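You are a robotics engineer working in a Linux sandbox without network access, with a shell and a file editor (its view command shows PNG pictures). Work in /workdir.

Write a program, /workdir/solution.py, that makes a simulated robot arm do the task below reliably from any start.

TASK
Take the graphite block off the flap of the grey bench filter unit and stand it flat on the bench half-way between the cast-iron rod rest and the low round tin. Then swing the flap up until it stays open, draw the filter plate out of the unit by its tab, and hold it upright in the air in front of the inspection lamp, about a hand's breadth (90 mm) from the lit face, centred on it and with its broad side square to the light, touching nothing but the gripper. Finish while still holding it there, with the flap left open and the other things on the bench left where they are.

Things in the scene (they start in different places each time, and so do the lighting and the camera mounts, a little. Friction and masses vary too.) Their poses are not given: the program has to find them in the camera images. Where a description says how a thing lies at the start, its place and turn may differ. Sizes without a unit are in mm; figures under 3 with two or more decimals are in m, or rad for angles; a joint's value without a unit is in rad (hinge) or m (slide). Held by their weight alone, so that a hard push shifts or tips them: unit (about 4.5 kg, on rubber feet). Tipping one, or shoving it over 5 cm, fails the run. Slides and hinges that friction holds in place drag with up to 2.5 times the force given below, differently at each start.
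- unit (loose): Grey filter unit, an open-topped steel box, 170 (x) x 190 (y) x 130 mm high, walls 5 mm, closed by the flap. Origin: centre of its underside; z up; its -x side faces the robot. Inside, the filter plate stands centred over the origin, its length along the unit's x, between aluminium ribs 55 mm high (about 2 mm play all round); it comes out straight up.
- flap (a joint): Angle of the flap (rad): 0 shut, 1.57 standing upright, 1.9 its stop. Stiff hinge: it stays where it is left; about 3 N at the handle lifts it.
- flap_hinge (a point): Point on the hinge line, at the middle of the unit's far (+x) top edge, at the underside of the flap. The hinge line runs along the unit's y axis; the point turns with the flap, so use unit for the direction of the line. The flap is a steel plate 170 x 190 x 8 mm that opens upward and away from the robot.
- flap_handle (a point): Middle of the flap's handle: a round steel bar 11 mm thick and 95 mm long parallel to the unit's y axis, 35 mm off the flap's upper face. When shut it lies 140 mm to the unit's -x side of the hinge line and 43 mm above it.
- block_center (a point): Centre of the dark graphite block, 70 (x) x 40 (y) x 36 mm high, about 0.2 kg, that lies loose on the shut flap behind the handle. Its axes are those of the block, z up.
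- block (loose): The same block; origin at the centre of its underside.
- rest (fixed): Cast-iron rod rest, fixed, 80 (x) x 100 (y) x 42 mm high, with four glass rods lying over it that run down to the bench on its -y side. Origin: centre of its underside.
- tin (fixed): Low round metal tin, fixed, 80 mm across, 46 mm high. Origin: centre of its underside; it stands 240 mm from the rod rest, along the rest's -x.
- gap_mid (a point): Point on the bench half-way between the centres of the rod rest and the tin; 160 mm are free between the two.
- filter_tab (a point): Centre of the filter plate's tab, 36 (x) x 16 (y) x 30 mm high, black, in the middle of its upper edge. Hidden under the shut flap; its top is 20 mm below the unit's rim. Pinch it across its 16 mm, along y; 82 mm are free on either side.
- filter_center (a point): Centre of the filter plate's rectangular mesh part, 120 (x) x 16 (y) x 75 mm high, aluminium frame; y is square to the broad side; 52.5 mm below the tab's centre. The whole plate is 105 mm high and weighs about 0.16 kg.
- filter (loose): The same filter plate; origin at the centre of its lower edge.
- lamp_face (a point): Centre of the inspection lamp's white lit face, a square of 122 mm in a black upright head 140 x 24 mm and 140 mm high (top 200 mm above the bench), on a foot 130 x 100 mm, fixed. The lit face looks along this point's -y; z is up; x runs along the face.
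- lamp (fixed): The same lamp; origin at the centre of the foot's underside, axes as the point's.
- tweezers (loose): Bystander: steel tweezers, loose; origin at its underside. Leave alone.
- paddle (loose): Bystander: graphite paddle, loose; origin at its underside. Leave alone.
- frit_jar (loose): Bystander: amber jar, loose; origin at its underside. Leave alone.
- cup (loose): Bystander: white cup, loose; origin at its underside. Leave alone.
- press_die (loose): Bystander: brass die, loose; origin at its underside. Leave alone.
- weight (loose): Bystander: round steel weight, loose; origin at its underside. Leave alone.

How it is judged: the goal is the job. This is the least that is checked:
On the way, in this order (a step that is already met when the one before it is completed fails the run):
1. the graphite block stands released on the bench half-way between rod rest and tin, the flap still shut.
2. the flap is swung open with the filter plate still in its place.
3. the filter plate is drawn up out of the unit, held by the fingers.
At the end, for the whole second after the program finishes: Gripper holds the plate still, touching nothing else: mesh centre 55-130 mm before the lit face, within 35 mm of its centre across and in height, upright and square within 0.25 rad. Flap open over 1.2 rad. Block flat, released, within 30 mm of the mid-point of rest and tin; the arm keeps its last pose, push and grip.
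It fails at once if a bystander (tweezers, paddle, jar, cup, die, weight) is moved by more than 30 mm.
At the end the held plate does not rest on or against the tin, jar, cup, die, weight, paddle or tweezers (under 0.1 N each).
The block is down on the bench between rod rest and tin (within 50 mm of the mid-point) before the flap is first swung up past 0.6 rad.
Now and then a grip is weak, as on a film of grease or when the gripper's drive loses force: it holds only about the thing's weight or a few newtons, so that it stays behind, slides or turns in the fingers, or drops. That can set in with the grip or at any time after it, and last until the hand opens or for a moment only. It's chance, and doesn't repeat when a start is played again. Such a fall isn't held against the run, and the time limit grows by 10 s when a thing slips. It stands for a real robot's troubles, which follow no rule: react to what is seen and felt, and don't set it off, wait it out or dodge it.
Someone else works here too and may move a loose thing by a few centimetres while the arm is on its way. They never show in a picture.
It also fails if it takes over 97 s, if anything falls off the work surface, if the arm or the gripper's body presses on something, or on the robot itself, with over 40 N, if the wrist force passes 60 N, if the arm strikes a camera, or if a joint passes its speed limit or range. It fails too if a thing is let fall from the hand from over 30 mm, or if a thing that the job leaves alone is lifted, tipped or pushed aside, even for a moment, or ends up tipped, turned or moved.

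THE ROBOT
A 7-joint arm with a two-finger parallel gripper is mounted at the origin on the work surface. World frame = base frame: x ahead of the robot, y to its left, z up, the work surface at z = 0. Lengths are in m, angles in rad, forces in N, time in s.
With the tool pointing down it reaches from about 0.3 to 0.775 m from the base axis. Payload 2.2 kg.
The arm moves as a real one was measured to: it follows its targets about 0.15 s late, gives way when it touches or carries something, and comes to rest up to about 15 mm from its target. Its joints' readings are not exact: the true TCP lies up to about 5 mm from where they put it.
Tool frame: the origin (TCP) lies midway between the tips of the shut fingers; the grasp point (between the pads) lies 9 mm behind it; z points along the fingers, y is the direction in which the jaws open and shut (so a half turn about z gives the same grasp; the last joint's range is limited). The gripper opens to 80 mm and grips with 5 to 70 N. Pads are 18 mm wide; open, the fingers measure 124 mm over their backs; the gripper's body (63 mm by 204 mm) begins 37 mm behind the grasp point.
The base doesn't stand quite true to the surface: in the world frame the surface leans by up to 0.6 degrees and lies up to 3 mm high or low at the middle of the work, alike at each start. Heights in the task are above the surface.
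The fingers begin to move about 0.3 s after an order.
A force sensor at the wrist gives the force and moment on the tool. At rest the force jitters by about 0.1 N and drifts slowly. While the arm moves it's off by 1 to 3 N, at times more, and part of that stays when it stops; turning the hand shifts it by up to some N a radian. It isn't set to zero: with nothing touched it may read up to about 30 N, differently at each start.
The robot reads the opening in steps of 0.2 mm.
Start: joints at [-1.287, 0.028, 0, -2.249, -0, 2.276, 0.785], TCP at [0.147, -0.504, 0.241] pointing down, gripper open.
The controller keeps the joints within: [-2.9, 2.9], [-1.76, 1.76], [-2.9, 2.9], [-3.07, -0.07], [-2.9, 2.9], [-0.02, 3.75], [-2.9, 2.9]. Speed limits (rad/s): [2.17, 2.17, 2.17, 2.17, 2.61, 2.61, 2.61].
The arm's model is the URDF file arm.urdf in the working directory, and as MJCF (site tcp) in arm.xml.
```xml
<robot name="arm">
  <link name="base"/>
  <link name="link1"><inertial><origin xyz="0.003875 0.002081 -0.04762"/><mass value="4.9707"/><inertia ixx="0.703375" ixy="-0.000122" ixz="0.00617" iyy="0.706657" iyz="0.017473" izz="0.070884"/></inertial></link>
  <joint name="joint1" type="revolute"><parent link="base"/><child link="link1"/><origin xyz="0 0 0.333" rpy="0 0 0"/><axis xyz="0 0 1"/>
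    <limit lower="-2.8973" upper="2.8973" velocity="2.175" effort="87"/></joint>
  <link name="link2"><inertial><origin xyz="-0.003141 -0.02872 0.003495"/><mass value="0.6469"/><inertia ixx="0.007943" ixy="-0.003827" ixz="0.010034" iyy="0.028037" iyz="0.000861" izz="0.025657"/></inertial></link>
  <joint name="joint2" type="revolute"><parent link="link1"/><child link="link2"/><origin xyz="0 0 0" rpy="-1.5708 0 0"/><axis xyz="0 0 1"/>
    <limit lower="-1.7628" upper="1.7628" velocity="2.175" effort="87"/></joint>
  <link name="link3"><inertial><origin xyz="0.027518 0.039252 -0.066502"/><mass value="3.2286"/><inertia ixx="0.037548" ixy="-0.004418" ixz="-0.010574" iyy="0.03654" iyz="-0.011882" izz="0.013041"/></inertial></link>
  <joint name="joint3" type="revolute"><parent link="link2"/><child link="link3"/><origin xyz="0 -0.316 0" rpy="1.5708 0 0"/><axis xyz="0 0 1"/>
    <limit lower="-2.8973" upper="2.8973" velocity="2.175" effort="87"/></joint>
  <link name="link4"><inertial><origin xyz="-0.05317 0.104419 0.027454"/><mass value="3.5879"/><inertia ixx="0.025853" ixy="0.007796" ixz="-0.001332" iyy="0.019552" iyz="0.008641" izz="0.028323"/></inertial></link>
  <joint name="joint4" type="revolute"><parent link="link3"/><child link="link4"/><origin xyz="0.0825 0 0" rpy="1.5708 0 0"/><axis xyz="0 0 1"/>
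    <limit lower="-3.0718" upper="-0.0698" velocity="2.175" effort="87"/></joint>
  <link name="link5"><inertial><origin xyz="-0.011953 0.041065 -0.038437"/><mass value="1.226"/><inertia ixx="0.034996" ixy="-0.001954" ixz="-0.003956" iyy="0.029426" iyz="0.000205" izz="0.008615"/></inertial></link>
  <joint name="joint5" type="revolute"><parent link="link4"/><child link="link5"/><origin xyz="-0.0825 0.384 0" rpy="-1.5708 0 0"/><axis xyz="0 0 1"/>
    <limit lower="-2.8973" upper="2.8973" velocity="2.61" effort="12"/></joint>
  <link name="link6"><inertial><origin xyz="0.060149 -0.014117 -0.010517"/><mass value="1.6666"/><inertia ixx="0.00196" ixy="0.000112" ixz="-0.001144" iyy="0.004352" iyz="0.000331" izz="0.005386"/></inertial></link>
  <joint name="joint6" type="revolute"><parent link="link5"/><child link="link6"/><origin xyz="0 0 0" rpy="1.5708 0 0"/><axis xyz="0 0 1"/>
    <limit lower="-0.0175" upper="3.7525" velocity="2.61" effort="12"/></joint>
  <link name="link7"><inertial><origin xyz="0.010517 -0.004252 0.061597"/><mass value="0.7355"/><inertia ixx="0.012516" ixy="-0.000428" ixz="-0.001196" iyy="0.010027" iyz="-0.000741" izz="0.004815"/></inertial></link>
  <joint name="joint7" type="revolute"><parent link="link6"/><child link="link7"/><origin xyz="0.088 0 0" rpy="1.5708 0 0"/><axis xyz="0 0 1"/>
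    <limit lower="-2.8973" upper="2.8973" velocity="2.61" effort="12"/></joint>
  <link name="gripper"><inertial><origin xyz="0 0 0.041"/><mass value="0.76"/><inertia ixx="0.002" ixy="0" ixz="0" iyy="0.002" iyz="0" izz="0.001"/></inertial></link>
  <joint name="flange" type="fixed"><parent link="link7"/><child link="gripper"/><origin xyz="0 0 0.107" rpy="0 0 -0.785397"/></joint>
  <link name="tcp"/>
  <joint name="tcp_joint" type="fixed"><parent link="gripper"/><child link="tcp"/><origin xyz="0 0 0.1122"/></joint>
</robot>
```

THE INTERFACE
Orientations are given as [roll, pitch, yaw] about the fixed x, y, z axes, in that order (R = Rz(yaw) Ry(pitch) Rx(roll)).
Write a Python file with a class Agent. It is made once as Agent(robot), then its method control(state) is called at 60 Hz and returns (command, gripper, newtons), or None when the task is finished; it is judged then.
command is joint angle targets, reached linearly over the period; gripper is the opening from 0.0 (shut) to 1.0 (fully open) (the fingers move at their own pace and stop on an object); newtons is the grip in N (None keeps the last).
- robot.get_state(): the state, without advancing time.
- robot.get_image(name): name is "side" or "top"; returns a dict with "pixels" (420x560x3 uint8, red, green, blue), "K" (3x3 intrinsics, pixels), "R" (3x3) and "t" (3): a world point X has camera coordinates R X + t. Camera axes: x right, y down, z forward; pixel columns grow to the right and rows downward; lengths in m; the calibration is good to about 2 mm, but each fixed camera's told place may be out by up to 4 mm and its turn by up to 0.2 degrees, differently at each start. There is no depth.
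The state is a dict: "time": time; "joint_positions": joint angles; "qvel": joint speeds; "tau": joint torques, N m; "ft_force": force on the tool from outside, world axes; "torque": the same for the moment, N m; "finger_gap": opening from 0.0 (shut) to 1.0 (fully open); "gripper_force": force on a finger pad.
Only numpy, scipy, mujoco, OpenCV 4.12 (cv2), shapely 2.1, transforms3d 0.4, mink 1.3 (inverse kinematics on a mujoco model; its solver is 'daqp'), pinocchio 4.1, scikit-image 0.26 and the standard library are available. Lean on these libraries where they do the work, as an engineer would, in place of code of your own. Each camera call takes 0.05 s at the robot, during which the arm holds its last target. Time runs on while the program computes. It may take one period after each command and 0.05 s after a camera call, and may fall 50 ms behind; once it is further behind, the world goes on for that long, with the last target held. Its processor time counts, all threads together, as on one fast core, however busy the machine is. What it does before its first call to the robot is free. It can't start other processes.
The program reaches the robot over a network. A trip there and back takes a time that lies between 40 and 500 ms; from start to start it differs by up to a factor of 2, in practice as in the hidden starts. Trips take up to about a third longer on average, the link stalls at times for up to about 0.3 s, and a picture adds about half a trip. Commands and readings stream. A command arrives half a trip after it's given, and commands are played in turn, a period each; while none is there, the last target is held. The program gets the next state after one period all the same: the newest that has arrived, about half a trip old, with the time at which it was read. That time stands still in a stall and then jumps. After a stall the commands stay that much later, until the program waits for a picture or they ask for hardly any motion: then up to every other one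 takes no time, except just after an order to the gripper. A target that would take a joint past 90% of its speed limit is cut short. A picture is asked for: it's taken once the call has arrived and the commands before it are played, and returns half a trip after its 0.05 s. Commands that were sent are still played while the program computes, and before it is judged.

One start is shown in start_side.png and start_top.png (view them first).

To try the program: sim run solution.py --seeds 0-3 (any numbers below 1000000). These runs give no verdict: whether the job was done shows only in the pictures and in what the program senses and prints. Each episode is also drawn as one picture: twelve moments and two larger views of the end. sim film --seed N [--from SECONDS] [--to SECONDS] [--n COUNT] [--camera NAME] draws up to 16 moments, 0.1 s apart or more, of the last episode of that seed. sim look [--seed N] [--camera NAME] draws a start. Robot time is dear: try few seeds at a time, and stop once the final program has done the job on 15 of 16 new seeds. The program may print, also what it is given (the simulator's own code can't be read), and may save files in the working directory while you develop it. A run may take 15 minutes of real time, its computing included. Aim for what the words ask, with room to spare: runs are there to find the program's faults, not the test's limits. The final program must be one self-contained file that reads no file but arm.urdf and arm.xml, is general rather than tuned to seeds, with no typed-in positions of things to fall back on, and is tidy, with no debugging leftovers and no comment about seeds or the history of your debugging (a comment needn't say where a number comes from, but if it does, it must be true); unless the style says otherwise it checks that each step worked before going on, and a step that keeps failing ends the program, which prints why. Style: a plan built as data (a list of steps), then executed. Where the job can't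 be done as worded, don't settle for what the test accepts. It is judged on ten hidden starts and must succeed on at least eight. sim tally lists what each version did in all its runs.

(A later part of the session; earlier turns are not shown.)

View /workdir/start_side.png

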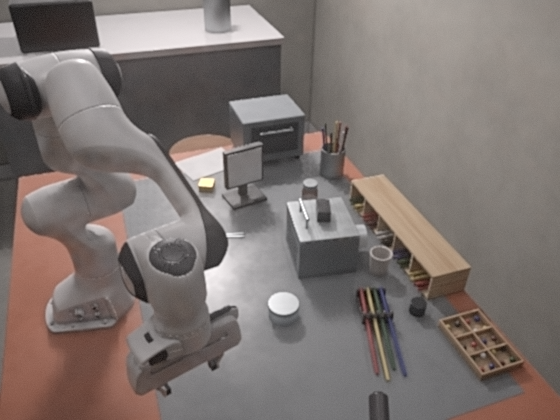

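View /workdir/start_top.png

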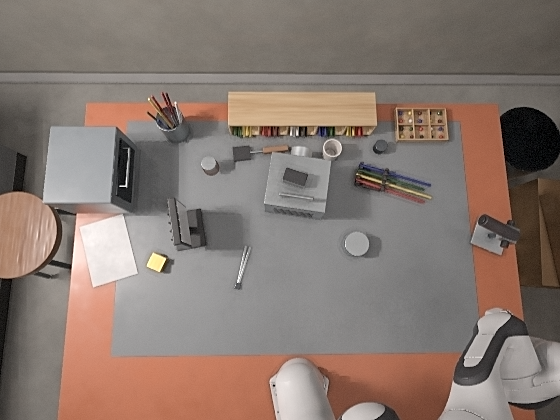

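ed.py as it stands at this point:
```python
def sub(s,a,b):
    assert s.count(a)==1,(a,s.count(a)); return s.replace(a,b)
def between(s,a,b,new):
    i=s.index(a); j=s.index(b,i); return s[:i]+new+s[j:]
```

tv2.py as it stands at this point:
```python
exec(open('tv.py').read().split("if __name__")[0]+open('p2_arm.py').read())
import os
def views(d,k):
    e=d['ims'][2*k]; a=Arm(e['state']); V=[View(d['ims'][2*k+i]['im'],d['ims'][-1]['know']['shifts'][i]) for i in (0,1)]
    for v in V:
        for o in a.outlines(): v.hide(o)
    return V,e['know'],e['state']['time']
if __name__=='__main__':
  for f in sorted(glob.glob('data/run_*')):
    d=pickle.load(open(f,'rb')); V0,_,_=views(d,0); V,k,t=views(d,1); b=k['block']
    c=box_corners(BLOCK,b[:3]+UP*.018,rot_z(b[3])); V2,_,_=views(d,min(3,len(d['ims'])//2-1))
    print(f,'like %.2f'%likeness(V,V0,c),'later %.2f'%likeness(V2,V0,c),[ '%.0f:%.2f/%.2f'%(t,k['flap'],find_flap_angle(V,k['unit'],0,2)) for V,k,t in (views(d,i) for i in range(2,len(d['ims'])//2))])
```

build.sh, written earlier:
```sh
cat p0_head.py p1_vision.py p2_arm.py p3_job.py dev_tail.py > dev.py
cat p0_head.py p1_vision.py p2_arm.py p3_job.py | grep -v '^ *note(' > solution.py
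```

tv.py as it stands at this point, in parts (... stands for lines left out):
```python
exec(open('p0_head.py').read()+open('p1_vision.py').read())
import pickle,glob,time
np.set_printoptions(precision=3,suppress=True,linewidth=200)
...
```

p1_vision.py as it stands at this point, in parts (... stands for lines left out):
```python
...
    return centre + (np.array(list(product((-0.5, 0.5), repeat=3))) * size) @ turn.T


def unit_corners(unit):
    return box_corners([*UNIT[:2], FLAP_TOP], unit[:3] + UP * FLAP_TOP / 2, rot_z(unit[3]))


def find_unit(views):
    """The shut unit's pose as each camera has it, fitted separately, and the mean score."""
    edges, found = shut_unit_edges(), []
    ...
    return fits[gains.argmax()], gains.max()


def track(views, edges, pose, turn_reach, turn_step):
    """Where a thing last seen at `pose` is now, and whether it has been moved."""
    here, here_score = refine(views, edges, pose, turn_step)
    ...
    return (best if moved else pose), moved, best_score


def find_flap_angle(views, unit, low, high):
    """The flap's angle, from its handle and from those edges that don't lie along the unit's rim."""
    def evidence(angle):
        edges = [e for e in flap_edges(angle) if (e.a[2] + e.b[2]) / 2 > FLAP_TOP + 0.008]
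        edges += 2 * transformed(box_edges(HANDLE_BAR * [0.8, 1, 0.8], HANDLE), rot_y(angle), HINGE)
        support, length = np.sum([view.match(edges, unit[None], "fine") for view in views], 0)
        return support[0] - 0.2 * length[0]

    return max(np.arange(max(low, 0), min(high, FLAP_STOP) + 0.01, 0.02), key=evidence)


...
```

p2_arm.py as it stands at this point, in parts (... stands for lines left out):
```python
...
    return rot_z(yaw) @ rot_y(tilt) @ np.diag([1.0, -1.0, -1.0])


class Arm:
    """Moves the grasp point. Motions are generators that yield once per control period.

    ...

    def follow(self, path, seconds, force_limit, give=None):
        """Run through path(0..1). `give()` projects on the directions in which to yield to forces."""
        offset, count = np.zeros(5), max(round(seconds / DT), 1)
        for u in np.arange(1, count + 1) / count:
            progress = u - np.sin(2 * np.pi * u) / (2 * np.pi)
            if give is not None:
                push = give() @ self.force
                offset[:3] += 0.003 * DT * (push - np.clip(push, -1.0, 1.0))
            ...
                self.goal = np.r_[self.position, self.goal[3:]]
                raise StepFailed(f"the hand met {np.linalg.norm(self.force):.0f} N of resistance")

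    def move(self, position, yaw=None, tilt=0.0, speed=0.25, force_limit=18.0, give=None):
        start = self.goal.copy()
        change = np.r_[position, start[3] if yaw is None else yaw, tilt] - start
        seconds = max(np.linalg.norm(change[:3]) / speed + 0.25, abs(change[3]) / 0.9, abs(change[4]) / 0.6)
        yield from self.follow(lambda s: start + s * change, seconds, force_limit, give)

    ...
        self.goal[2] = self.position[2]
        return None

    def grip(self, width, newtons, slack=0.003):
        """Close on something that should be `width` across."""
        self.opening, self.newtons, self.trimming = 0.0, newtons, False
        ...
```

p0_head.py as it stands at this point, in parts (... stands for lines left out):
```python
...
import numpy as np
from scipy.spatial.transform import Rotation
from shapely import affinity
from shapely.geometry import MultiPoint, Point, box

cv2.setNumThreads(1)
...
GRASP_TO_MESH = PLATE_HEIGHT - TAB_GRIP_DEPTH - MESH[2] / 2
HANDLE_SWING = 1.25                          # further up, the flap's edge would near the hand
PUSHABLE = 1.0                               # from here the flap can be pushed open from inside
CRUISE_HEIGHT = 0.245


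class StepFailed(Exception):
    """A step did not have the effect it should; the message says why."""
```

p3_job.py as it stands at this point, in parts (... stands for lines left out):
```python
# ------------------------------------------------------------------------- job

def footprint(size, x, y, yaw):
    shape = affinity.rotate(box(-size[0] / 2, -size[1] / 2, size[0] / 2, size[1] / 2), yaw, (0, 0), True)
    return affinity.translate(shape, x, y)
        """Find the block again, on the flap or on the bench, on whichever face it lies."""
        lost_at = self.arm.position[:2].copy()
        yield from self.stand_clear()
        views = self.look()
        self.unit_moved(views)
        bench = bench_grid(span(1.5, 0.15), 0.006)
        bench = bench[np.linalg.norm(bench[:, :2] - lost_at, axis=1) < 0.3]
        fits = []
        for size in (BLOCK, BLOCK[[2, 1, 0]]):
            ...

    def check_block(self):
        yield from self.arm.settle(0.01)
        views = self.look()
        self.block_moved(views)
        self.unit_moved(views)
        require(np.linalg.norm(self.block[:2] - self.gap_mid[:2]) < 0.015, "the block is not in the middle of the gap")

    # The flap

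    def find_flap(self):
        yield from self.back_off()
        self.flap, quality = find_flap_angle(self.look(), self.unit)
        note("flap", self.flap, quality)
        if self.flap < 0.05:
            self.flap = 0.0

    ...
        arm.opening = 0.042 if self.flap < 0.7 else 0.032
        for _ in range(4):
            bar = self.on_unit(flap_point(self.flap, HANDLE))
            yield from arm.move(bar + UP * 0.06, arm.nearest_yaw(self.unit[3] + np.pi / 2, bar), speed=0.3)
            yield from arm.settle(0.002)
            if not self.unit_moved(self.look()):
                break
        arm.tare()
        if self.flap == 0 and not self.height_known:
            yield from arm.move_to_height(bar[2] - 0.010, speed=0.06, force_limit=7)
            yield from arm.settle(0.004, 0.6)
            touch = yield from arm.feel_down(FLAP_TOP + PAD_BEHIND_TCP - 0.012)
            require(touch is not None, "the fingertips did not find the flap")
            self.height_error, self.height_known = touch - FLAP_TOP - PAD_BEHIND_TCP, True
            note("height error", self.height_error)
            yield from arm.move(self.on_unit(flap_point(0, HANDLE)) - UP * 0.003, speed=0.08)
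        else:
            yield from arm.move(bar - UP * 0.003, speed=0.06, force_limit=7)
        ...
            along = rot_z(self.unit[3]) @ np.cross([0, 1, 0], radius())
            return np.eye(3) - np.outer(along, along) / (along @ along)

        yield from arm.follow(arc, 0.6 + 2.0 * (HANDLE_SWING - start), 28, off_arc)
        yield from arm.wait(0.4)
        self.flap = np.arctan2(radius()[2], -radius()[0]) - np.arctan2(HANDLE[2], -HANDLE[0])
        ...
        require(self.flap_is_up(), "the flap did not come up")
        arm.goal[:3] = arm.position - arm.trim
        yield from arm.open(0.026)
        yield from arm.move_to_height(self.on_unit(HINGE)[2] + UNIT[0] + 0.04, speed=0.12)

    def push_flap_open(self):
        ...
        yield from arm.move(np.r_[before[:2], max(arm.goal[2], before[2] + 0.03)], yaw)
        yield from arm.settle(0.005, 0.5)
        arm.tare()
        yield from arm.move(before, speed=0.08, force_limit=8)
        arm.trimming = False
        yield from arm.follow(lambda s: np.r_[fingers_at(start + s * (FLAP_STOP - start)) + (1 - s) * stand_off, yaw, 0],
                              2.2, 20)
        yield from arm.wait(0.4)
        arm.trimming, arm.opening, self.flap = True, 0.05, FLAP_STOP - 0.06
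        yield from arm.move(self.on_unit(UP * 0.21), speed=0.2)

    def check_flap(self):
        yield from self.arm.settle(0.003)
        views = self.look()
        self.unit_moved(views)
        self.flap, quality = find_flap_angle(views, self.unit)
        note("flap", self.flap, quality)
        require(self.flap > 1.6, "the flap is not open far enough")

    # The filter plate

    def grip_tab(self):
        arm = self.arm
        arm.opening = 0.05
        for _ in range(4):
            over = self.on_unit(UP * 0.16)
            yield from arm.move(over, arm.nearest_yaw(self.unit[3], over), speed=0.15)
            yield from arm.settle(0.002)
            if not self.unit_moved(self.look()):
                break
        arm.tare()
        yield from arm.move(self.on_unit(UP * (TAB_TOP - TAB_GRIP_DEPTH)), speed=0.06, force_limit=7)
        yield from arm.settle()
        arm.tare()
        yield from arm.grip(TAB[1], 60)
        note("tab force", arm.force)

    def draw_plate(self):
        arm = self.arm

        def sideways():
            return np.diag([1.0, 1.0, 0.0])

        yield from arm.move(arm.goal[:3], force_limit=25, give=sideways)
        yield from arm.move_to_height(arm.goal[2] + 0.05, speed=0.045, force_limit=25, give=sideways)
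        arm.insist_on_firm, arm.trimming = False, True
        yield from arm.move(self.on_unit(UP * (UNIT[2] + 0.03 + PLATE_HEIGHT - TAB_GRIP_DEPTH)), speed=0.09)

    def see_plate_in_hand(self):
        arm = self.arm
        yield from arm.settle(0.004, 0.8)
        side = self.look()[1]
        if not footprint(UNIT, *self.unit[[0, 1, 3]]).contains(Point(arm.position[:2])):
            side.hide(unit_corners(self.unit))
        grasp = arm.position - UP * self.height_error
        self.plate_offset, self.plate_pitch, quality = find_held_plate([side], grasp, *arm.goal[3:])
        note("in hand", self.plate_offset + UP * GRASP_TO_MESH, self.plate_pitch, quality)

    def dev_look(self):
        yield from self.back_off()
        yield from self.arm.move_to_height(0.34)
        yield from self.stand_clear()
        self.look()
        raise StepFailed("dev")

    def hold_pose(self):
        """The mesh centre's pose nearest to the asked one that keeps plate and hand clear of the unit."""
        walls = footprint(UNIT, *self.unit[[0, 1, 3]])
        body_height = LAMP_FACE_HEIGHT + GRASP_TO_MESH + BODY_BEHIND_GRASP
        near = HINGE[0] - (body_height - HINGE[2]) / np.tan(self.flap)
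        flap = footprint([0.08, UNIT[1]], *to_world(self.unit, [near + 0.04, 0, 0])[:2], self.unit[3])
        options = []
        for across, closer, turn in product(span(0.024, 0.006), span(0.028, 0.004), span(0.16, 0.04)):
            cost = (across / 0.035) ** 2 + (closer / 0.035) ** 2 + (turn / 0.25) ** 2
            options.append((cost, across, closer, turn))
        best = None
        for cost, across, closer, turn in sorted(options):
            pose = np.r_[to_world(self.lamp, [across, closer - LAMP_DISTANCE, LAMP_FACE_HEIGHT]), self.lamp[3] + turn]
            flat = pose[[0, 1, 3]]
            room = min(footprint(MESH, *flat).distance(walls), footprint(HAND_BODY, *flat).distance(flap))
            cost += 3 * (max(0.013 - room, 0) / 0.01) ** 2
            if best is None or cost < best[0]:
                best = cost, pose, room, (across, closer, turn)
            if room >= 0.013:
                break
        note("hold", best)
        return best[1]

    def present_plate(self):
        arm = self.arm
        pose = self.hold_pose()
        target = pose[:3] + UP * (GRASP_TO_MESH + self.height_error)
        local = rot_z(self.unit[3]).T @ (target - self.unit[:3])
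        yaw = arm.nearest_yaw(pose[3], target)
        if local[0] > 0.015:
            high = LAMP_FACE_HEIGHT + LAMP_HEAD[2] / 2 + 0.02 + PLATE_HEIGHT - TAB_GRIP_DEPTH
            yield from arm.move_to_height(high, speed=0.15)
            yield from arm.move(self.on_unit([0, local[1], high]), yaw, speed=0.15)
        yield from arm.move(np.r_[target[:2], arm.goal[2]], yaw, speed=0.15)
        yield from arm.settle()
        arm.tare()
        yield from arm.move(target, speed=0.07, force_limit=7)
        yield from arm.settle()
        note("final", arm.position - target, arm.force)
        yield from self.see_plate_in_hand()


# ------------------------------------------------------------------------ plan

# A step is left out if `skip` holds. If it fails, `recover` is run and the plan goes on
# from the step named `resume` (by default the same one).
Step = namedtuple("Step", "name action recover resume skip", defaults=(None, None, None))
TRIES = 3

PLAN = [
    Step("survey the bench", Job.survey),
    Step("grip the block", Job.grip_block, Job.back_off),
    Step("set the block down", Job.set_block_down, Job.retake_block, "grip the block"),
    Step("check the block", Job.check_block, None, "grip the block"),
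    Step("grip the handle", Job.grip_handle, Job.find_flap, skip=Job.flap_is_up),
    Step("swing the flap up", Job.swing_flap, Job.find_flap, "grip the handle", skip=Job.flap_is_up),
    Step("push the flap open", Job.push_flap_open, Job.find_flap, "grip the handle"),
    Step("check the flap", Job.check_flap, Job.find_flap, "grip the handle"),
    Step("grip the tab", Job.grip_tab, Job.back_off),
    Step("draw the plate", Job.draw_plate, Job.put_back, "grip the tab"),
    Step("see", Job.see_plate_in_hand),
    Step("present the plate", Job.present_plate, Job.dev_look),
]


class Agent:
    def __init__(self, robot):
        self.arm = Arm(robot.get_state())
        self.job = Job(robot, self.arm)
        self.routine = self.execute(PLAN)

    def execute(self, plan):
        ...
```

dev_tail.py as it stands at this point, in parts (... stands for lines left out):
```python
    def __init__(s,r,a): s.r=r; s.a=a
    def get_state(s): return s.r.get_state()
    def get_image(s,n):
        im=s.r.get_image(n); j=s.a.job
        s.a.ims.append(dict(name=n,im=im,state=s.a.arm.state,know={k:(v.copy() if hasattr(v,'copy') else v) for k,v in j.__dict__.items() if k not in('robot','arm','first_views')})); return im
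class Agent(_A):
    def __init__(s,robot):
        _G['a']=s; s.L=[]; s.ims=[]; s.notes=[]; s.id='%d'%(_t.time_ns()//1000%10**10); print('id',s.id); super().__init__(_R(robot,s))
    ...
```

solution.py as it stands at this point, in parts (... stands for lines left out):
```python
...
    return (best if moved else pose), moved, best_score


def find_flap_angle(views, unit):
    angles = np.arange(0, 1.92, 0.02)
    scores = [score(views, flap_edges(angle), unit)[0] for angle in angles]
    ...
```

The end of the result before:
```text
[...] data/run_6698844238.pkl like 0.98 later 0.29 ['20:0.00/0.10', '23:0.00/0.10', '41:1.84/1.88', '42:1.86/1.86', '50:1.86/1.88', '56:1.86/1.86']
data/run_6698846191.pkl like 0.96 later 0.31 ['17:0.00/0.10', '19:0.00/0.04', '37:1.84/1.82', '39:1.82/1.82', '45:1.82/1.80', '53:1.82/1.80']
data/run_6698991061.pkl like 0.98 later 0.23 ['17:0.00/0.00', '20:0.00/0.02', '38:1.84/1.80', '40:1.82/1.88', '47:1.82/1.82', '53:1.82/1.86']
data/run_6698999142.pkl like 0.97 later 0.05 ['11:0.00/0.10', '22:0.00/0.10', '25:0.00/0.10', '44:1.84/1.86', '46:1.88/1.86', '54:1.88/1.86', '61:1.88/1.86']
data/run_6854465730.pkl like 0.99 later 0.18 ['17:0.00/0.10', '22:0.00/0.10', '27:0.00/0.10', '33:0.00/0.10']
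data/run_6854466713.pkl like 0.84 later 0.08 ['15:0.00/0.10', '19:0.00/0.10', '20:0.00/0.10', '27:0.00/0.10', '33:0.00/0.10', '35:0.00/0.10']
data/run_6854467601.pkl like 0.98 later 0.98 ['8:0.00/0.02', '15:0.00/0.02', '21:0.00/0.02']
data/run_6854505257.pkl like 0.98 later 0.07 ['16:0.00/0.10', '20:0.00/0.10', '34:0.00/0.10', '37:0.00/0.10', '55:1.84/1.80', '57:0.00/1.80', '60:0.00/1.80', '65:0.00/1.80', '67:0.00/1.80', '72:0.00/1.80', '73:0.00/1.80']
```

```bash
cd /workdir; python - <<'E'
from ed import *
s=open('p1_vision.py').read()
s=sub(s,"FLAP_TOP + 0.008]","FLAP_TOP + 0.03]")
s=between(s,"def unit_corners","def find_unit",'''def body_corners(size, pose):
    return box_corners(size, pose[:3] + UP * size[2] / 2, rot_z(pose[3]))


''')
s=between(s,"def track(","def find_flap_angle",'''def track(views, edges, pose):
    """A big thing's pose, and whether it has been moved from `pose`."""
    around = pose + pose_grid(span(0.06, 0.005), span(0.06, 0.005), 0, span(0.24, 0.06))
    best, quality = best_fit(views, edges, around, 0.012, 3)
    moved = quality > score(views, edges, pose)[0] + 0.12 and np.linalg.norm((best - pose)[:2]) > 0.005
    return (best if moved else pose), moved


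''')
open('p1_vision.py','w').write(s)

s=open('p2_arm.py').read()
s=sub(s,'''class Arm:''','''def eased(seconds):
    """Progress from 0 to 1, one value per period: steady in the middle, with soft ends."""
    t = (np.arange(max(round(seconds / DT), 1)) + 0.5) * DT
    pace = np.sin(np.pi / 2 * np.minimum(np.minimum(t, t[::-1]) / RAMP, 1)) ** 2
    return np.cumsum(pace) / pace.sum()


class Arm:''')
s=sub(s,'''        offset, count = np.zeros(5), max(round(seconds / DT), 1)
        for u in np.arange(1, count + 1) / count:
            progress = u - np.sin(2 * np.pi * u) / (2 * np.pi)
''','''        offset = np.zeros(5)
        for progress in eased(seconds):
''')
s=sub(s,"speed=0.25, force_limit=18.0","speed=0.4, force_limit=18.0")
s=sub(s,"seconds = max(np.linalg.norm(change[:3]) / speed + 0.25, abs(change[3]) / 0.9, abs(change[4]) / 0.6)","seconds = RAMP + max(np.linalg.norm(change[:3]) / speed, abs(change[3]) / 1.4, abs(change[4]) / 0.8)")
s=sub(s,"def grip(self, width, newtons, slack=0.003):","def grip(self, width, newtons, slack=0.0035):")
open('p2_arm.py','w').write(s)
s=open('p0_head.py').read()
s=sub(s,"CRUISE_HEIGHT = 0.245\n","CRUISE_HEIGHT = 0.245\nRAMP = 0.4                                   # time to speed up or slow down (s)\n")
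s=sub(s,"from shapely.geometry import MultiPoint, Point, box","from shapely.geometry import LineString, Point, box")
open('p0_head.py','w').write(s)

s=open('p3_job.py').read()
s=between(s,"def footprint","    # The flap",'''def footprint(size, centre, yaw):
    shape = affinity.rotate(box(-size[0] / 2, -size[1] / 2, size[0] / 2, size[1] / 2), yaw, (0, 0), True)
    return affinity.translate(shape, centre[0], centre[1])


def clearance(shape, obstacle):
    """The distance between two footprints, or a negative measure of their overlap."""
    return shape.distance(obstacle) - np.sqrt(shape.intersection(obstacle).area) / 2


def require(condition, problem):
    if not condition:
        raise StepFailed(problem)


class Job:
    """What is known about the scene, and the actions and checks that the plan is made of."""

    def __init__(self, robot, arm):
        self.robot, self.arm = robot, arm
        self.lookout = arm.goal.copy()
        self.shifts = [(0.0, 0.0), (0.0, 0.0)]
        self.first_views = self.block_views = None
        self.unit = self.block = self.lamp = self.tin = self.rest = self.gap_mid = None
        self.flap = 0.0
        self.height_error, self.height_known = 0.0, False
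        self.plate_offset, self.plate_pitch = -UP * GRASP_TO_MESH, 0.0
        self.hold = None

    # Looking and getting clear

    def pictures(self):
        return [self.robot.get_image(name) for name in ("top", "side")]

    def views(self, pictures):
        views = [View(picture, shift) for picture, shift in zip(pictures, self.shifts)]
        for view, outline in product(views, self.arm.outlines()):
            view.hide(outline)
        return views

    def look(self):
        return self.views(self.pictures())

    def on_unit(self, point):
        """Where the arm's own readings put a point given in the unit's frame."""
        return to_world(self.unit, point) + UP * self.height_error

    def unit_moved(self, views):
        edges = shut_unit_edges() if self.flap == 0 else open_unit_edges(self.flap)
        self.unit, moved = track(views, edges, self.unit)
        note("unit", self.unit, moved)
        return moved

    def tall_things(self):
        return footprint(UNIT, self.unit, self.unit[3]) | footprint([0.14, 0.10], self.lamp, self.lamp[3])

    def low_things(self):
        rest_and_rods = footprint([0.085, 0.28], to_world(self.rest, [0, -0.09, 0]), self.rest[3])
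        return rest_and_rods | Point(self.tin[:2]).buffer(TIN_RADIUS)

    def survey(self):
        yield from self.arm.settle(0.01)
        self.shifts = [(0.0, 0.0), (0.0, 0.0)]
        pictures = self.pictures()
        views = self.views(pictures)
        from_top, from_side, quality = find_unit(views)
        note("unit q", quality)
        require(quality > 0.3, "the filter unit is not to be seen")
        self.unit, self.shifts = register(views, from_top, from_side)
        self.first_views = self.block_views = views = self.views(pictures)
        self.block, quality = best_fit(views, block_edges(), flap_grid(self.unit), 0.025, 3)
        note("block q", quality)
        require(quality > 0.25, "the block is not to be seen on the flap")
        self.tin, self.rest, quality = find_tin_and_rest(views)
        note("tin q", quality)
        require(quality > 0.35, "the tin and the rod rest are not to be seen")
        self.gap_mid = (self.tin[:3] + self.rest[:3]) / 2
        self.lamp, quality = find_lamp(views)
        note("survey", self.unit, self.block, self.gap_mid, self.lamp, quality)
        require(quality > 0.22, "the lamp is not to be seen")

    def back_off(self):
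        """Let go and rise clear of everything."""
        arm = self.arm
        yield from arm.open(arm.opening or min(arm.gap + 0.016, MAX_OPENING))
        arm.tare()
        yield from arm.move_to_height(max(arm.goal[2] + 0.06, CRUISE_HEIGHT), speed=0.2, force_limit=35)
        yield from arm.settle(0.01)
        arm.tare()

    def put_back(self):
        """Lower what has only just been lifted to where it was gripped, let go and back off."""
        arm = self.arm
        if arm.held_width:
            arm.held_width = None
            arm.tare()
            yield from arm.move(np.r_[arm.position[:2], arm.gripped_at[2]], speed=0.08, force_limit=20)
            yield from arm.settle(0.004, 0.6)
        yield from self.back_off()

    def stand_clear(self):
        """Take the arm out of both cameras' way."""
        arm = self.arm
        yield from arm.move(np.r_[self.lookout[:2], arm.goal[2]], arm.nearest_yaw(self.lookout[3], self.lookout))
        yield from arm.settle(0.015)

    # The block

    def block_undisturbed(self):
        alike = likeness(self.look(), self.block_views, body_corners(BLOCK, self.block))
        note("alike", alike)
        return alike > 0.7

    def find_block(self):
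        """Find the block afresh, on the flap or on the bench."""
        last_place = self.arm.position[:2].copy()
        yield from self.stand_clear()
        self.block_views = views = self.look()
        self.unit_moved(views)
        bench = bench_grid(span(1.5, 0.15), 0.006)
        bench = bench[np.linalg.norm(bench[:, :2] - last_place, axis=1) < 0.35]
        fits = [best_fit(views, block_edges(), flap_grid(self.unit), 0.025, 3),
                find_newcomer(views, self.first_views, block_edges(), bench, 0.025)]
        note("find block", fits)
        self.block, quality = max(fits, key=lambda fit: fit[1])
        require(quality > 0.25, "the block is nowhere to be seen")

    def recover_block(self):
        arm = self.arm
        if arm.held_width and not arm.insist_on_firm:
            yield from self.lower_block()
        yield from self.put_back()
        if not self.block_undisturbed():
            yield from self.find_block()

    def block_grasp(self):
        """Grasp point, yaw, finger opening and the block's width there, with room for the hand."""
        if self.block[2] > 0:
            bar = footprint(HANDLE_BAR, to_world(self.unit, flap_point(0, HANDLE)), self.unit[3])
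            low, tall = bar, footprint(LAMP_HEAD, self.lamp, self.lamp[3])
        else:
            low, tall = self.low_things(), self.tall_things()
        options = [(along, 0.0, opening, BLOCK[1], 0.15 * (0.076 - opening) + 0.3 * abs(along))
                   for along, opening in product(span(0.016, 0.008), (0.076, 0.066, 0.058, 0.052))]
        options.append((0.0, np.pi / 2, MAX_OPENING, BLOCK[0], 0.012))

        def merit(option):
            along, turn, opening, _, cost = option
            centre, yaw = to_world(self.block, [along, 0, 0]), self.block[3] + turn
            fingers = footprint([0.022, opening + 0.040], centre, yaw)
            room = min(clearance(fingers, low), clearance(footprint(HAND_BODY, centre, yaw), tall))
            return min(room, 0.008) - cost

        along, turn, opening, width, _ = max(options, key=merit)
        note("grasp", along, turn, opening, merit((along, turn, opening, 0, 0)))
        self.grasp_along, self.grasp_turn = along, turn
        point = to_world(self.block, [along, 0, BLOCK_GRIP_HEIGHT + self.height_error])
        return point, self.arm.nearest_yaw(self.block[3] + turn, point), opening, width

    def grip_block(self):
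        arm = self.arm
        point, yaw, arm.opening, width = self.block_grasp()
        yield from arm.move(np.r_[point[:2], CRUISE_HEIGHT], yaw)
        if point[2] < FLAP_TOP:
            yield from arm.move_to_height(point[2] + 0.085, speed=0.2, force_limit=10)
        yield from arm.settle(0.003)
        require(self.block_undisturbed(), "the block has been moved")
        arm.tare()
        yield from arm.move_to_height(point[2], speed=0.08, force_limit=7)
        yield from arm.settle(0.003, 0.8)
        yield from arm.grip(width, 45, slack=0.006)
        self.block_in_hand = np.r_[rot_z(-yaw) @ (self.block[:3] - point), self.block[3] - yaw]
        require(abs(arm.gap - BLOCK[2]) > 0.0018, "the block lies on its side")

    def set_down_yaw(self):
        """The hand's yaw over the gap that keeps its body clear of the unit, then of tin and rest."""
        tall, low = self.tall_things(), self.low_things()

        def merit(yaw):
            body = footprint(HAND_BODY, self.gap_mid, yaw)
            return (3 * min(clearance(body, tall), 0.03) + min(clearance(body, low), 0.02)
                    - 0.003 * abs(yaw - self.arm.goal[3]))

        return max((self.arm.nearest_yaw(yaw, self.gap_mid) for yaw in span(1.55, 0.05)), key=merit)

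    def carry_block(self):
        arm = self.arm
        arm.trimming = True
        yaw = self.set_down_yaw()
        target = self.gap_mid - rot_z(yaw) @ self.block_in_hand[:3]
        sweep = LineString([arm.goal[:2], target[:2]]).buffer(0.11)
        obstacle_top = flap_point(0, HANDLE)[2] if sweep.intersects(self.tall_things()) else 0.055
        height = obstacle_top + 0.022 + BLOCK_GRIP_HEIGHT
        yield from arm.move_to_height(arm.goal[2] + 0.045, speed=0.12)
        arm.insist_on_firm = False
        if height > arm.goal[2] + 0.015:
            yield from arm.move_to_height(height, speed=0.2)
        yield from arm.move(np.r_[target[:2], height], yaw, speed=0.2)
        yield from arm.settle(0.008, 0.5)

    def lower_block(self):
        """Lower the block until something carries it, and only then let go."""
        arm = self.arm
        arm.tare()
        yield from arm.move_to_height(BLOCK_GRIP_HEIGHT + 0.026, speed=0.17, force_limit=10)
        yield from arm.settle(0.004, 0.8)
        touch = yield from arm.feel_down(BLOCK_GRIP_HEIGHT - 0.016)
        note("touch bench", touch)
        yield from arm.open(min(arm.gap + 0.026, MAX_OPENING))
        yield from arm.move_to_height(CRUISE_HEIGHT)

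    def check_block(self):
        yield from self.arm.settle(0.01)
        self.block_views = views = self.look()
        near = np.r_[self.gap_mid, 0] + pose_grid(span(0.05, 0.005), span(0.05, 0.005), 0, span(1.5, 0.15))
        self.block, quality = find_newcomer(views, self.first_views, block_edges(), near, 0.025)
        note("placed", self.block - np.r_[self.gap_mid, 0], quality)
        if quality < 0.3 or not self.block_in_gap():
            yield from self.find_block()
        require(self.block_in_gap(), "the block is not half-way between the rod rest and the tin")

    def block_in_gap(self):
        return np.linalg.norm(self.block[:3] - self.gap_mid) < 0.016

''')
s=sub(s,'''        self.flap, quality = find_flap_angle(self.look(), self.unit)
        note("flap", self.flap, quality)
        if self.flap < 0.05:''','''        views = self.look()
        self.flap = find_flap_angle(views, self.unit)
        note("flap", self.flap)
        if self.flap < 0.05:''')
s=sub(s,'''        self.flap, quality = find_flap_angle(views, self.unit)
        note("flap", self.flap, quality)''','''        self.flap = find_flap_angle(views, self.unit)
        note("flap", self.flap)''')
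s=sub(s,", bar), speed=0.3)",", bar))")
s=sub(s,"bar[2] - 0.010, speed=0.06","bar[2] - 0.010, speed=0.08")
s=sub(s,"UP * 0.003, speed=0.08)","UP * 0.003, speed=0.1)")
s=sub(s,"0.6 + 2.0 * (HANDLE_SWING - start)","RAMP + 1.8 * (HANDLE_SWING - start)")
s=sub(s,"UNIT[0] + 0.04, speed=0.12","UNIT[0] + 0.04, speed=0.2")
s=sub(s,"before, speed=0.08","before, speed=0.1")
s=sub(s,"2.2, 20)","1.9, 20)")
s=sub(s,"UP * 0.21), speed=0.2)","UP * 0.19), speed=0.25)")
s=between(s,"    def grip_tab","# A step is left",'''    def grip_tab(self):
        arm = self.arm
        arm.opening = 0.05
        for _ in range(4):
            over = self.on_unit(UP * 0.16)
            yield from arm.move(over, arm.nearest_yaw(self.unit[3], over), speed=0.2)
            yield from arm.settle(0.002)
            if not self.unit_moved(self.look()):
                break
        arm.tare()
        yield from arm.move(self.on_unit(UP * (TAB_TOP - TAB_GRIP_DEPTH)), speed=0.08, force_limit=7)
        yield from arm.settle()
        arm.tare()
        yield from arm.grip(TAB[1], 60)
        note("tab force", arm.force)

    def draw_plate(self):
        arm = self.arm

        def sideways():
            return np.diag([1.0, 1.0, 0.0])

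        yield from arm.move(arm.goal[:3], force_limit=25, give=sideways)
        yield from arm.move_to_height(arm.goal[2] + 0.05, speed=0.06, force_limit=25, give=sideways)
        arm.insist_on_firm, arm.trimming = False, True
        yield from arm.move(self.on_unit(UP * (UNIT[2] + 0.035 + PLATE_HEIGHT - TAB_GRIP_DEPTH)), speed=0.13)
        yield from arm.settle(0.008, 0.8)
        self.see_plate_in_hand()

    def see_plate_in_hand(self):
        """Measure how the plate sits in the fingers; small differences are taken for noise."""
        arm = self.arm
        side = View(self.robot.get_image("side"), self.shifts[1])
        for outline in arm.outlines():
            side.hide(outline)
        if not footprint(UNIT, self.unit, self.unit[3]).contains(Point(arm.position[:2])):
            side.hide(body_corners(UNIT, self.unit))
        offset, pitch, quality = find_held_plate([side], arm.position - UP * self.height_error, *arm.goal[3:])
        note("in hand", offset + UP * GRASP_TO_MESH, pitch, quality)
        if quality > 0.2 and (abs(pitch - self.plate_pitch) > 0.1 or np.linalg.norm(offset - self.plate_offset) > 0.015):
            self.plate_offset, self.plate_pitch = offset, pitch

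    def open_flap_footprint(self, height):
        """The part of the open flap, handle included, that is higher than `height`."""
        near = HINGE[0] - (height - HINGE[2]) / np.tan(self.flap)
        return footprint([0.09, UNIT[1]], to_world(self.unit, [near + 0.045, 0, 0]), self.unit[3])

    def choose_hold(self):
        """The mesh centre's pose nearest to the asked one that keeps plate and hand clear of the unit."""
        walls = footprint(UNIT, self.unit, self.unit[3])
        flap = self.open_flap_footprint(LAMP_FACE_HEIGHT + GRASP_TO_MESH + BODY_BEHIND_GRASP)
        leeway, enough = np.array([0.024, 0.028, 0.16]), 0.013
        options = np.array(list(product(*(span(reach, reach / 6) for reach in leeway))))
        costs = 0.6 * ((options / leeway) ** 2).sum(1)
        best = None
        for index in np.argsort(costs):
            if best and costs[index] >= best[0]:
                break
            across, closer, turn = options[index]
            pose = np.r_[to_world(self.lamp, [across, closer - LAMP_DISTANCE, LAMP_FACE_HEIGHT]), self.lamp[3] + turn]
            room = min(clearance(footprint(MESH, pose, pose[3]), walls),
                       clearance(footprint(HAND_BODY, pose, pose[3]), flap))
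            cost = costs[index] + 3 * (max(enough - room, 0) / 0.01) ** 2
            if not best or cost < best[0]:
                best = cost, pose, room, options[index]
        _, self.hold, room, (across, closer, turn) = best
        note("hold", best)
        require(room > 0.002, "there is no room for the plate between the unit and the lamp")
        if across or closer or turn:
            print(f"The unit is in the way: the plate is held {(LAMP_DISTANCE - closer) * 1000:.0f} mm from the lamp, "
                  f"{abs(across) * 1000:.0f} mm off centre and {abs(turn):.2f} rad off square.")

    def hold_target(self):
        """Grasp point, yaw and tilt that put the plate, as it sits in the fingers, at the hold pose."""
        yaw, tilt = self.arm.nearest_yaw(self.hold[3], self.hold), -self.plate_pitch
        return self.hold[:3] - rot_z(yaw) @ rot_y(tilt) @ self.plate_offset + UP * self.height_error, yaw, tilt

    def carry_plate(self):
        arm = self.arm
        self.choose_hold()
        target, yaw, tilt = self.hold_target()
        flap = self.open_flap_footprint(UNIT[2] + 0.03)
        swept = [(footprint(size, arm.goal, arm.goal[3]) | footprint(size, target, yaw)).convex_hull
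                 for size in (MESH, HAND_BODY)]
        if swept[0].distance(flap) < 0.015 or swept[1].distance(self.open_flap_footprint(0.28)) < 0.015:
            over_lamp = LAMP_FACE_HEIGHT + LAMP_HEAD[2] / 2 + 0.02 + PLATE_HEIGHT - TAB_GRIP_DEPTH
            sideways = (rot_z(-self.unit[3]) @ (target - self.unit[:3]))[1]
            yield from arm.move_to_height(over_lamp, speed=0.2)
            yield from arm.move(self.on_unit([0, sideways, over_lamp]), yaw, tilt, speed=0.2)
        yield from arm.move(np.r_[target[:2], arm.goal[2]], yaw, tilt, speed=0.2)
        yield from arm.settle(0.003, 1.0)

    def present_plate(self):
        arm = self.arm
        arm.tare()
        yield from arm.move(*self.hold_target(), speed=0.08, force_limit=7)
        yield from arm.settle(0.002)
        self.see_plate_in_hand()
        yield from arm.wait(0.2)
        note("final", arm.position - self.hold_target()[0], arm.force, arm.pad_forces[-1])
        require(np.linalg.norm(arm.position - self.hold_target()[0]) < 0.008
                and abs(arm.goal[4] + self.plate_pitch) < 0.05, "the plate is not where it should be")

    def dev_look(self):
        yield from self.back_off()
        yield from self.arm.move_to_height(0.34)
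        yield from self.stand_clear()
        self.look()
        raise StepFailed("dev")


# ------------------------------------------------------------------------ plan

''')
s=between(s,"PLAN = [","class Agent",'''PLAN = [
    Step("survey the bench", Job.survey),
    Step("grip the block", Job.grip_block, Job.recover_block),
    Step("carry the block", Job.carry_block, Job.recover_block, "grip the block"),
    Step("set the block down", Job.lower_block, Job.recover_block, "grip the block"),
    Step("check the block", Job.check_block, None, "grip the block"),
    Step("grip the handle", Job.grip_handle, Job.find_flap, skip=Job.flap_is_up),
    Step("swing the flap up", Job.swing_flap, Job.find_flap, "grip the handle", skip=Job.flap_is_up),
    Step("push the flap open", Job.push_flap_open, Job.find_flap, "grip the handle"),
    Step("check the flap", Job.check_flap, Job.find_flap, "grip the handle"),
    Step("grip the tab", Job.grip_tab, Job.back_off),
    Step("draw the plate", Job.draw_plate, Job.put_back, "grip the tab"),
    Step("carry the plate", Job.carry_plate, Job.dev_look),
    Step("present the plate", Job.present_plate, Job.dev_look),
]


''')
s=sub(s,"        self.grasp_along, self.grasp_turn = along, turn\n","")
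s=sub(s,"self.block_in_hand = np.r_[rot_z(-yaw) @ (self.block[:3] - point), self.block[3] - yaw]","self.block_in_hand = rot_z(-yaw) @ (self.block[:3] - point)")
s=sub(s,"self.block_in_hand[:3]","self.block_in_hand")
s=sub(s,"        self.hold = None\n","        self.block_in_hand = self.hold = None\n")
open('p3_job.py','w').write(s)
s=open('p1_vision.py').read()
s=sub(s,"def find_flap_angle(views, unit, low, high)","def find_flap_angle(views, unit)")
s=sub(s,"np.arange(max(low, 0), min(high, FLAP_STOP) + 0.01, 0.02)","np.arange(0, FLAP_STOP + 0.01, 0.02)")
open('p1_vision.py','w').write(s)
s=open('dev_tail.py').read()
s=sub(s,"'first_views')","'first_views','block_views')")
s=sub(s,"        im=s.r.get_image(n); j=s.a.job\n","        im=s.r.get_image(n); j=s.a.job\n        if n=='side' and len(s.a.ims)%2==0: s.a.ims.append(dict(name='dup',im=im,state=s.a.arm.state,know=s.a.ims[-1]['know']))\n")
open('dev_tail.py','w').write(s)
E
sed -i "s/,0,2))/))/" tv2.py; python tv2.py | cut -c1-170
sh build.sh; (cat dev.py; echo 'FRB=(.1,.6);FRP=(.2,.95);DROPB=DROPP=1'; cat drop_tail.py) > devdrop.py; sim run devdrop.py --seeds 4-7 | grep -v 'STEP\|False\| q '
```

```text
data/run_6445587316.pkl like 0.97 later 0.98 ['8:0.00/1.46', '12:0.00/1.34', '14:0.00/1.32', '16:0.00/1.48', '28:0.00/0.02', '31:0.00/1.20', '49:1.84/1.80', '51:1.78/1.80
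data/run_6698844238.pkl like 0.98 later 0.29 ['20:0.00/0.02', '23:0.00/1.22', '41:1.84/1.88', '42:1.86/1.86', '50:1.86/1.88', '56:1.86/1.86']
data/run_6698846191.pkl like 0.96 later 0.31 ['17:0.00/0.02', '19:0.00/0.04', '37:1.84/1.82', '39:1.82/1.82', '45:1.82/1.80', '53:1.82/1.80']
data/run_6698991061.pkl like 0.98 later 0.23 ['17:0.00/0.00', '20:0.00/0.02', '38:1.84/1.80', '40:1.82/1.88', '47:1.82/1.82', '53:1.82/1.86']
data/run_6698999142.pkl like 0.97 later 0.05 ['11:0.00/0.00', '22:0.00/0.00', '25:0.00/0.00', '44:1.84/1.86', '46:1.88/1.86', '54:1.88/1.86', '61:1.88/1.86']
data/run_6854465730.pkl like 0.99 later 0.18 ['17:0.00/1.28', '22:0.00/1.28', '27:0.00/1.28', '33:0.00/1.28']
data/run_6854466713.pkl like 0.84 later 0.08 ['15:0.00/0.00', '19:0.00/0.00', '20:0.00/0.00', '27:0.00/0.00', '33:0.00/0.00', '35:0.00/0.00']
data/run_6854467601.pkl like 0.98 later 0.98 ['8:0.00/0.02', '15:0.00/0.02', '21:0.00/0.02']
data/run_6854505257.pkl like 0.98 later 0.07 ['16:0.00/0.10', '20:0.00/0.10', '34:0.00/0.10', '37:0.00/0.00', '55:1.84/1.80', '57:0.00/1.80', '60:0.00/1.80', '65:0.00/1.8
seed 4: ran (71.63 s, 2.17 s of it while the program computed)
  peaks (forces smoothed over 0.04 s; joint_speed as a share of its limit): {'wrist_N': 19.98, 'joint_speed': 0.56}
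  printed:
    id 7115944287
    0.0 survey [ 0.561  0.104  0.    -0.204] [ 0.575  0.108  0.138 -1.57 ] [ 0.503 -0.347  0.   ] [ 0.52   0.386  0.    -0.258] 0.353
    0.0 grasp 0.000 0.000 0.066 0.008
    5.8 alike 0.993
    11.4 DEV DROP block 0.573
    Could not carry the block: it slipped out of the fingers.
    14.1 alike -0.018
    16.8 find block [(array([ 0.493,  0.174,  0.138, -0.085]), np.float64(0.22298192252750149)), (array([ 0.439, -0.26 ,  0.   ,  0.312]), np.float64(0.5608766887600375))]
    16.8 grasp 0.000 0.000 0.076 0.008
    21.6 alike 0.949
    30.5 touch bench 0.021
    33.6 placed [ 0.001 -0.002  0.     0.13 ] 0.541
    39.4 height error 0.004
    45.1 swung 1.230 0.155
    53.6 unit [ 0.557  0.1    0.    -0.212] True
    53.6 flap 1.840
    58.7 tab force [0.007 1.116 0.027]
    61.9 in hand [-0.002  0.     0.004] 0.000 0.528
    61.9 hold (np.float64(0.0), array([ 0.497,  0.299,  0.13 , -0.258]), np.float64(0.07665354706425723), array([0., 0., 0.]))
    63.3 DEV DROP plate 0.790
    Could not carry the plate: it slipped out of the fingers.
    Giving up, no way to recover: dev.
seed 5: ran (76.28 s, 2.83 s of it while the program computed)
  peaks (forces smoothed over 0.04 s; joint_speed as a share of its limit): {'wrist_N': 15.42, 'joint_speed': 0.57}
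  printed:
    id 7115882667
    0.0 survey [ 0.516  0.17   0.    -0.108] [0.55  0.214 0.138 1.49 ] [ 0.51  -0.251  0.   ] [ 0.483  0.381  0.    -0.25 ] 0.393
    0.0 grasp 0.000 0.000 0.076 0.008
    5.8 alike 0.990
    11.3 DEV DROP block 0.490
    Could not carry the block: it slipped out of the fingers.
    14.3 alike 0.128
    16.8 find block [(array([ 0.424,  0.146,  0.138, -1.107]), np.float64(0.23263677823506382)), (array([ 0.471, -0.135,  0.   , -0.645]), np.float64(0.5987299359865211))]
    16.8 grasp 0.000 0.000 0.076 0.008
    21.9 alike 0.964
    31.8 touch bench 0.020
    35.0 placed [-0.015 -0.04   0.    -0.51 ] 0.572
    37.4 find block [(array([ 0.424,  0.146,  0.138, -1.12 ]), np.float64(0.22482671523034847)), (array([ 0.515, -0.256,  0.   , -0.535]), np.float64(0.6067864991779466))]
    44.7 height error 0.004
    50.3 swung 1.215 0.155
    58.8 flap 1.820
    63.4 tab force [-0.294  0.044  0.038]
    66.6 in hand [-0.008  0.     0.002] 0.000 0.536
    66.6 hold (np.float64(0.039823595638141404), array([ 0.462,  0.299,  0.13 , -0.223]), np.float64(0.012534874127975087), array([0.   , 0.005, 0.027]))
    The unit is in the way: the plate is held 85 mm from the lamp, 0 mm off centre and 0.03 rad off square.
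    67.8 DEV DROP plate 0.872
    Could not carry the plate: it slipped out of the fingers.
    Giving up, no way to recover: dev.
seed 6: ran (70.49 s, 2.3 s of it while the program computed)
  peaks (forces smoothed over 0.04 s; joint_speed as a share of its limit): {'wrist_N': 15.21, 'joint_speed': 0.59}
  printed:
    id 7115920795
    0.0 survey [ 0.559 -0.089  0.    -0.059] [ 0.587 -0.135  0.138 -0.417] [ 0.507 -0.364  0.   ] [ 0.474  0.357  0.    -0.005] 0.496
    0.0 grasp 0.000 0.000 0.076 0.008
    4.7 alike 0.845
    9.1 DEV DROP block 0.132
    Could not carry the block: it slipped out of the fingers.
    11.6 alike 0.017
    14.5 find block [(array([ 0.519, -0.103,  0.138, -1.565]), np.float64(0.2320959477358278)), (array([ 0.519, -0.314,  0.   , -0.432]), np.float64(0.4832077606090657))]
    14.5 grasp 0.000 0.000 0.076 0.008
    19.7 alike 0.799
    29.2 touch bench 0.018
    32.2 placed [ 0.001 -0.003  0.     0.002] 0.531
    37.6 height error 0.004
    43.2 swung 1.209 0.155
    51.6 flap 1.860
    56.8 tab force [-0.162 -0.048  0.354]
    60.1 in hand [-0.002  0.    -0.   ] 0.000 0.614
    60.1 hold (np.float64(0.0), array([ 0.474,  0.267,  0.13 , -0.005]), np.float64(0.24023643168553846), array([0., 0., 0.]))
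    62.1 DEV DROP plate 0.736
    Could not carry the plate: it slipped out of the fingers.
    Giving up, no way to recover: dev.
seed 7: ran (44.96 s, 2.29 s of it while the program computed)
  peaks (forces smoothed over 0.04 s; joint_speed as a share of its limit): {'wrist_N': 3.33, 'joint_speed': 0.71}
  printed:
    id 7115893734
    0.0 survey [ 0.508  0.026  0.    -0.131] [ 0.552 -0.02   0.138  1.357] [ 0.51  -0.336  0.   ] [ 0.554  0.293  0.    -0.273] 0.468
    0.0 grasp 0.000 0.000 0.076 0.008
    5.3 alike 0.981
    9.9 DEV DROP block 0.168
    Could not carry the block: it slipped out of the fingers.
    12.9 alike 0.093
    15.2 find block [(array([0.435, 0.063, 0.138, 1.45 ]), np.float64(0.31865588436026693)), (array([ 0.451, -0.181,  0.   ,  0.812]), np.float64(0.5482971753411162))]
    15.2 grasp 0.000 0.000 0.076 0.008
    20.2 alike 0.943
    Could not grip the block: the block lies on its side.
    26.6 alike 0.939
    26.6 grasp 0.000 0.000 0.076 0.008
    30.0 alike 0.934
    Could not grip the block: the block lies on its side.
    36.3 alike 0.940
    36.3 grasp 0.000 0.000 0.076 0.008
    39.6 alike 0.923
    Could not grip the block: the block lies on its side.
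    Giving up after 3 tries.
seed 4 drawn, picture: /workdir/pics/film_26_4.png
seed 5 drawn, picture: /workdir/pics/film_26_5.png
seed 6 drawn, picture: /workdir/pics/film_26_6.png
seed 7 drawn, picture: /workdir/pics/film_26_7.png
4 run
```

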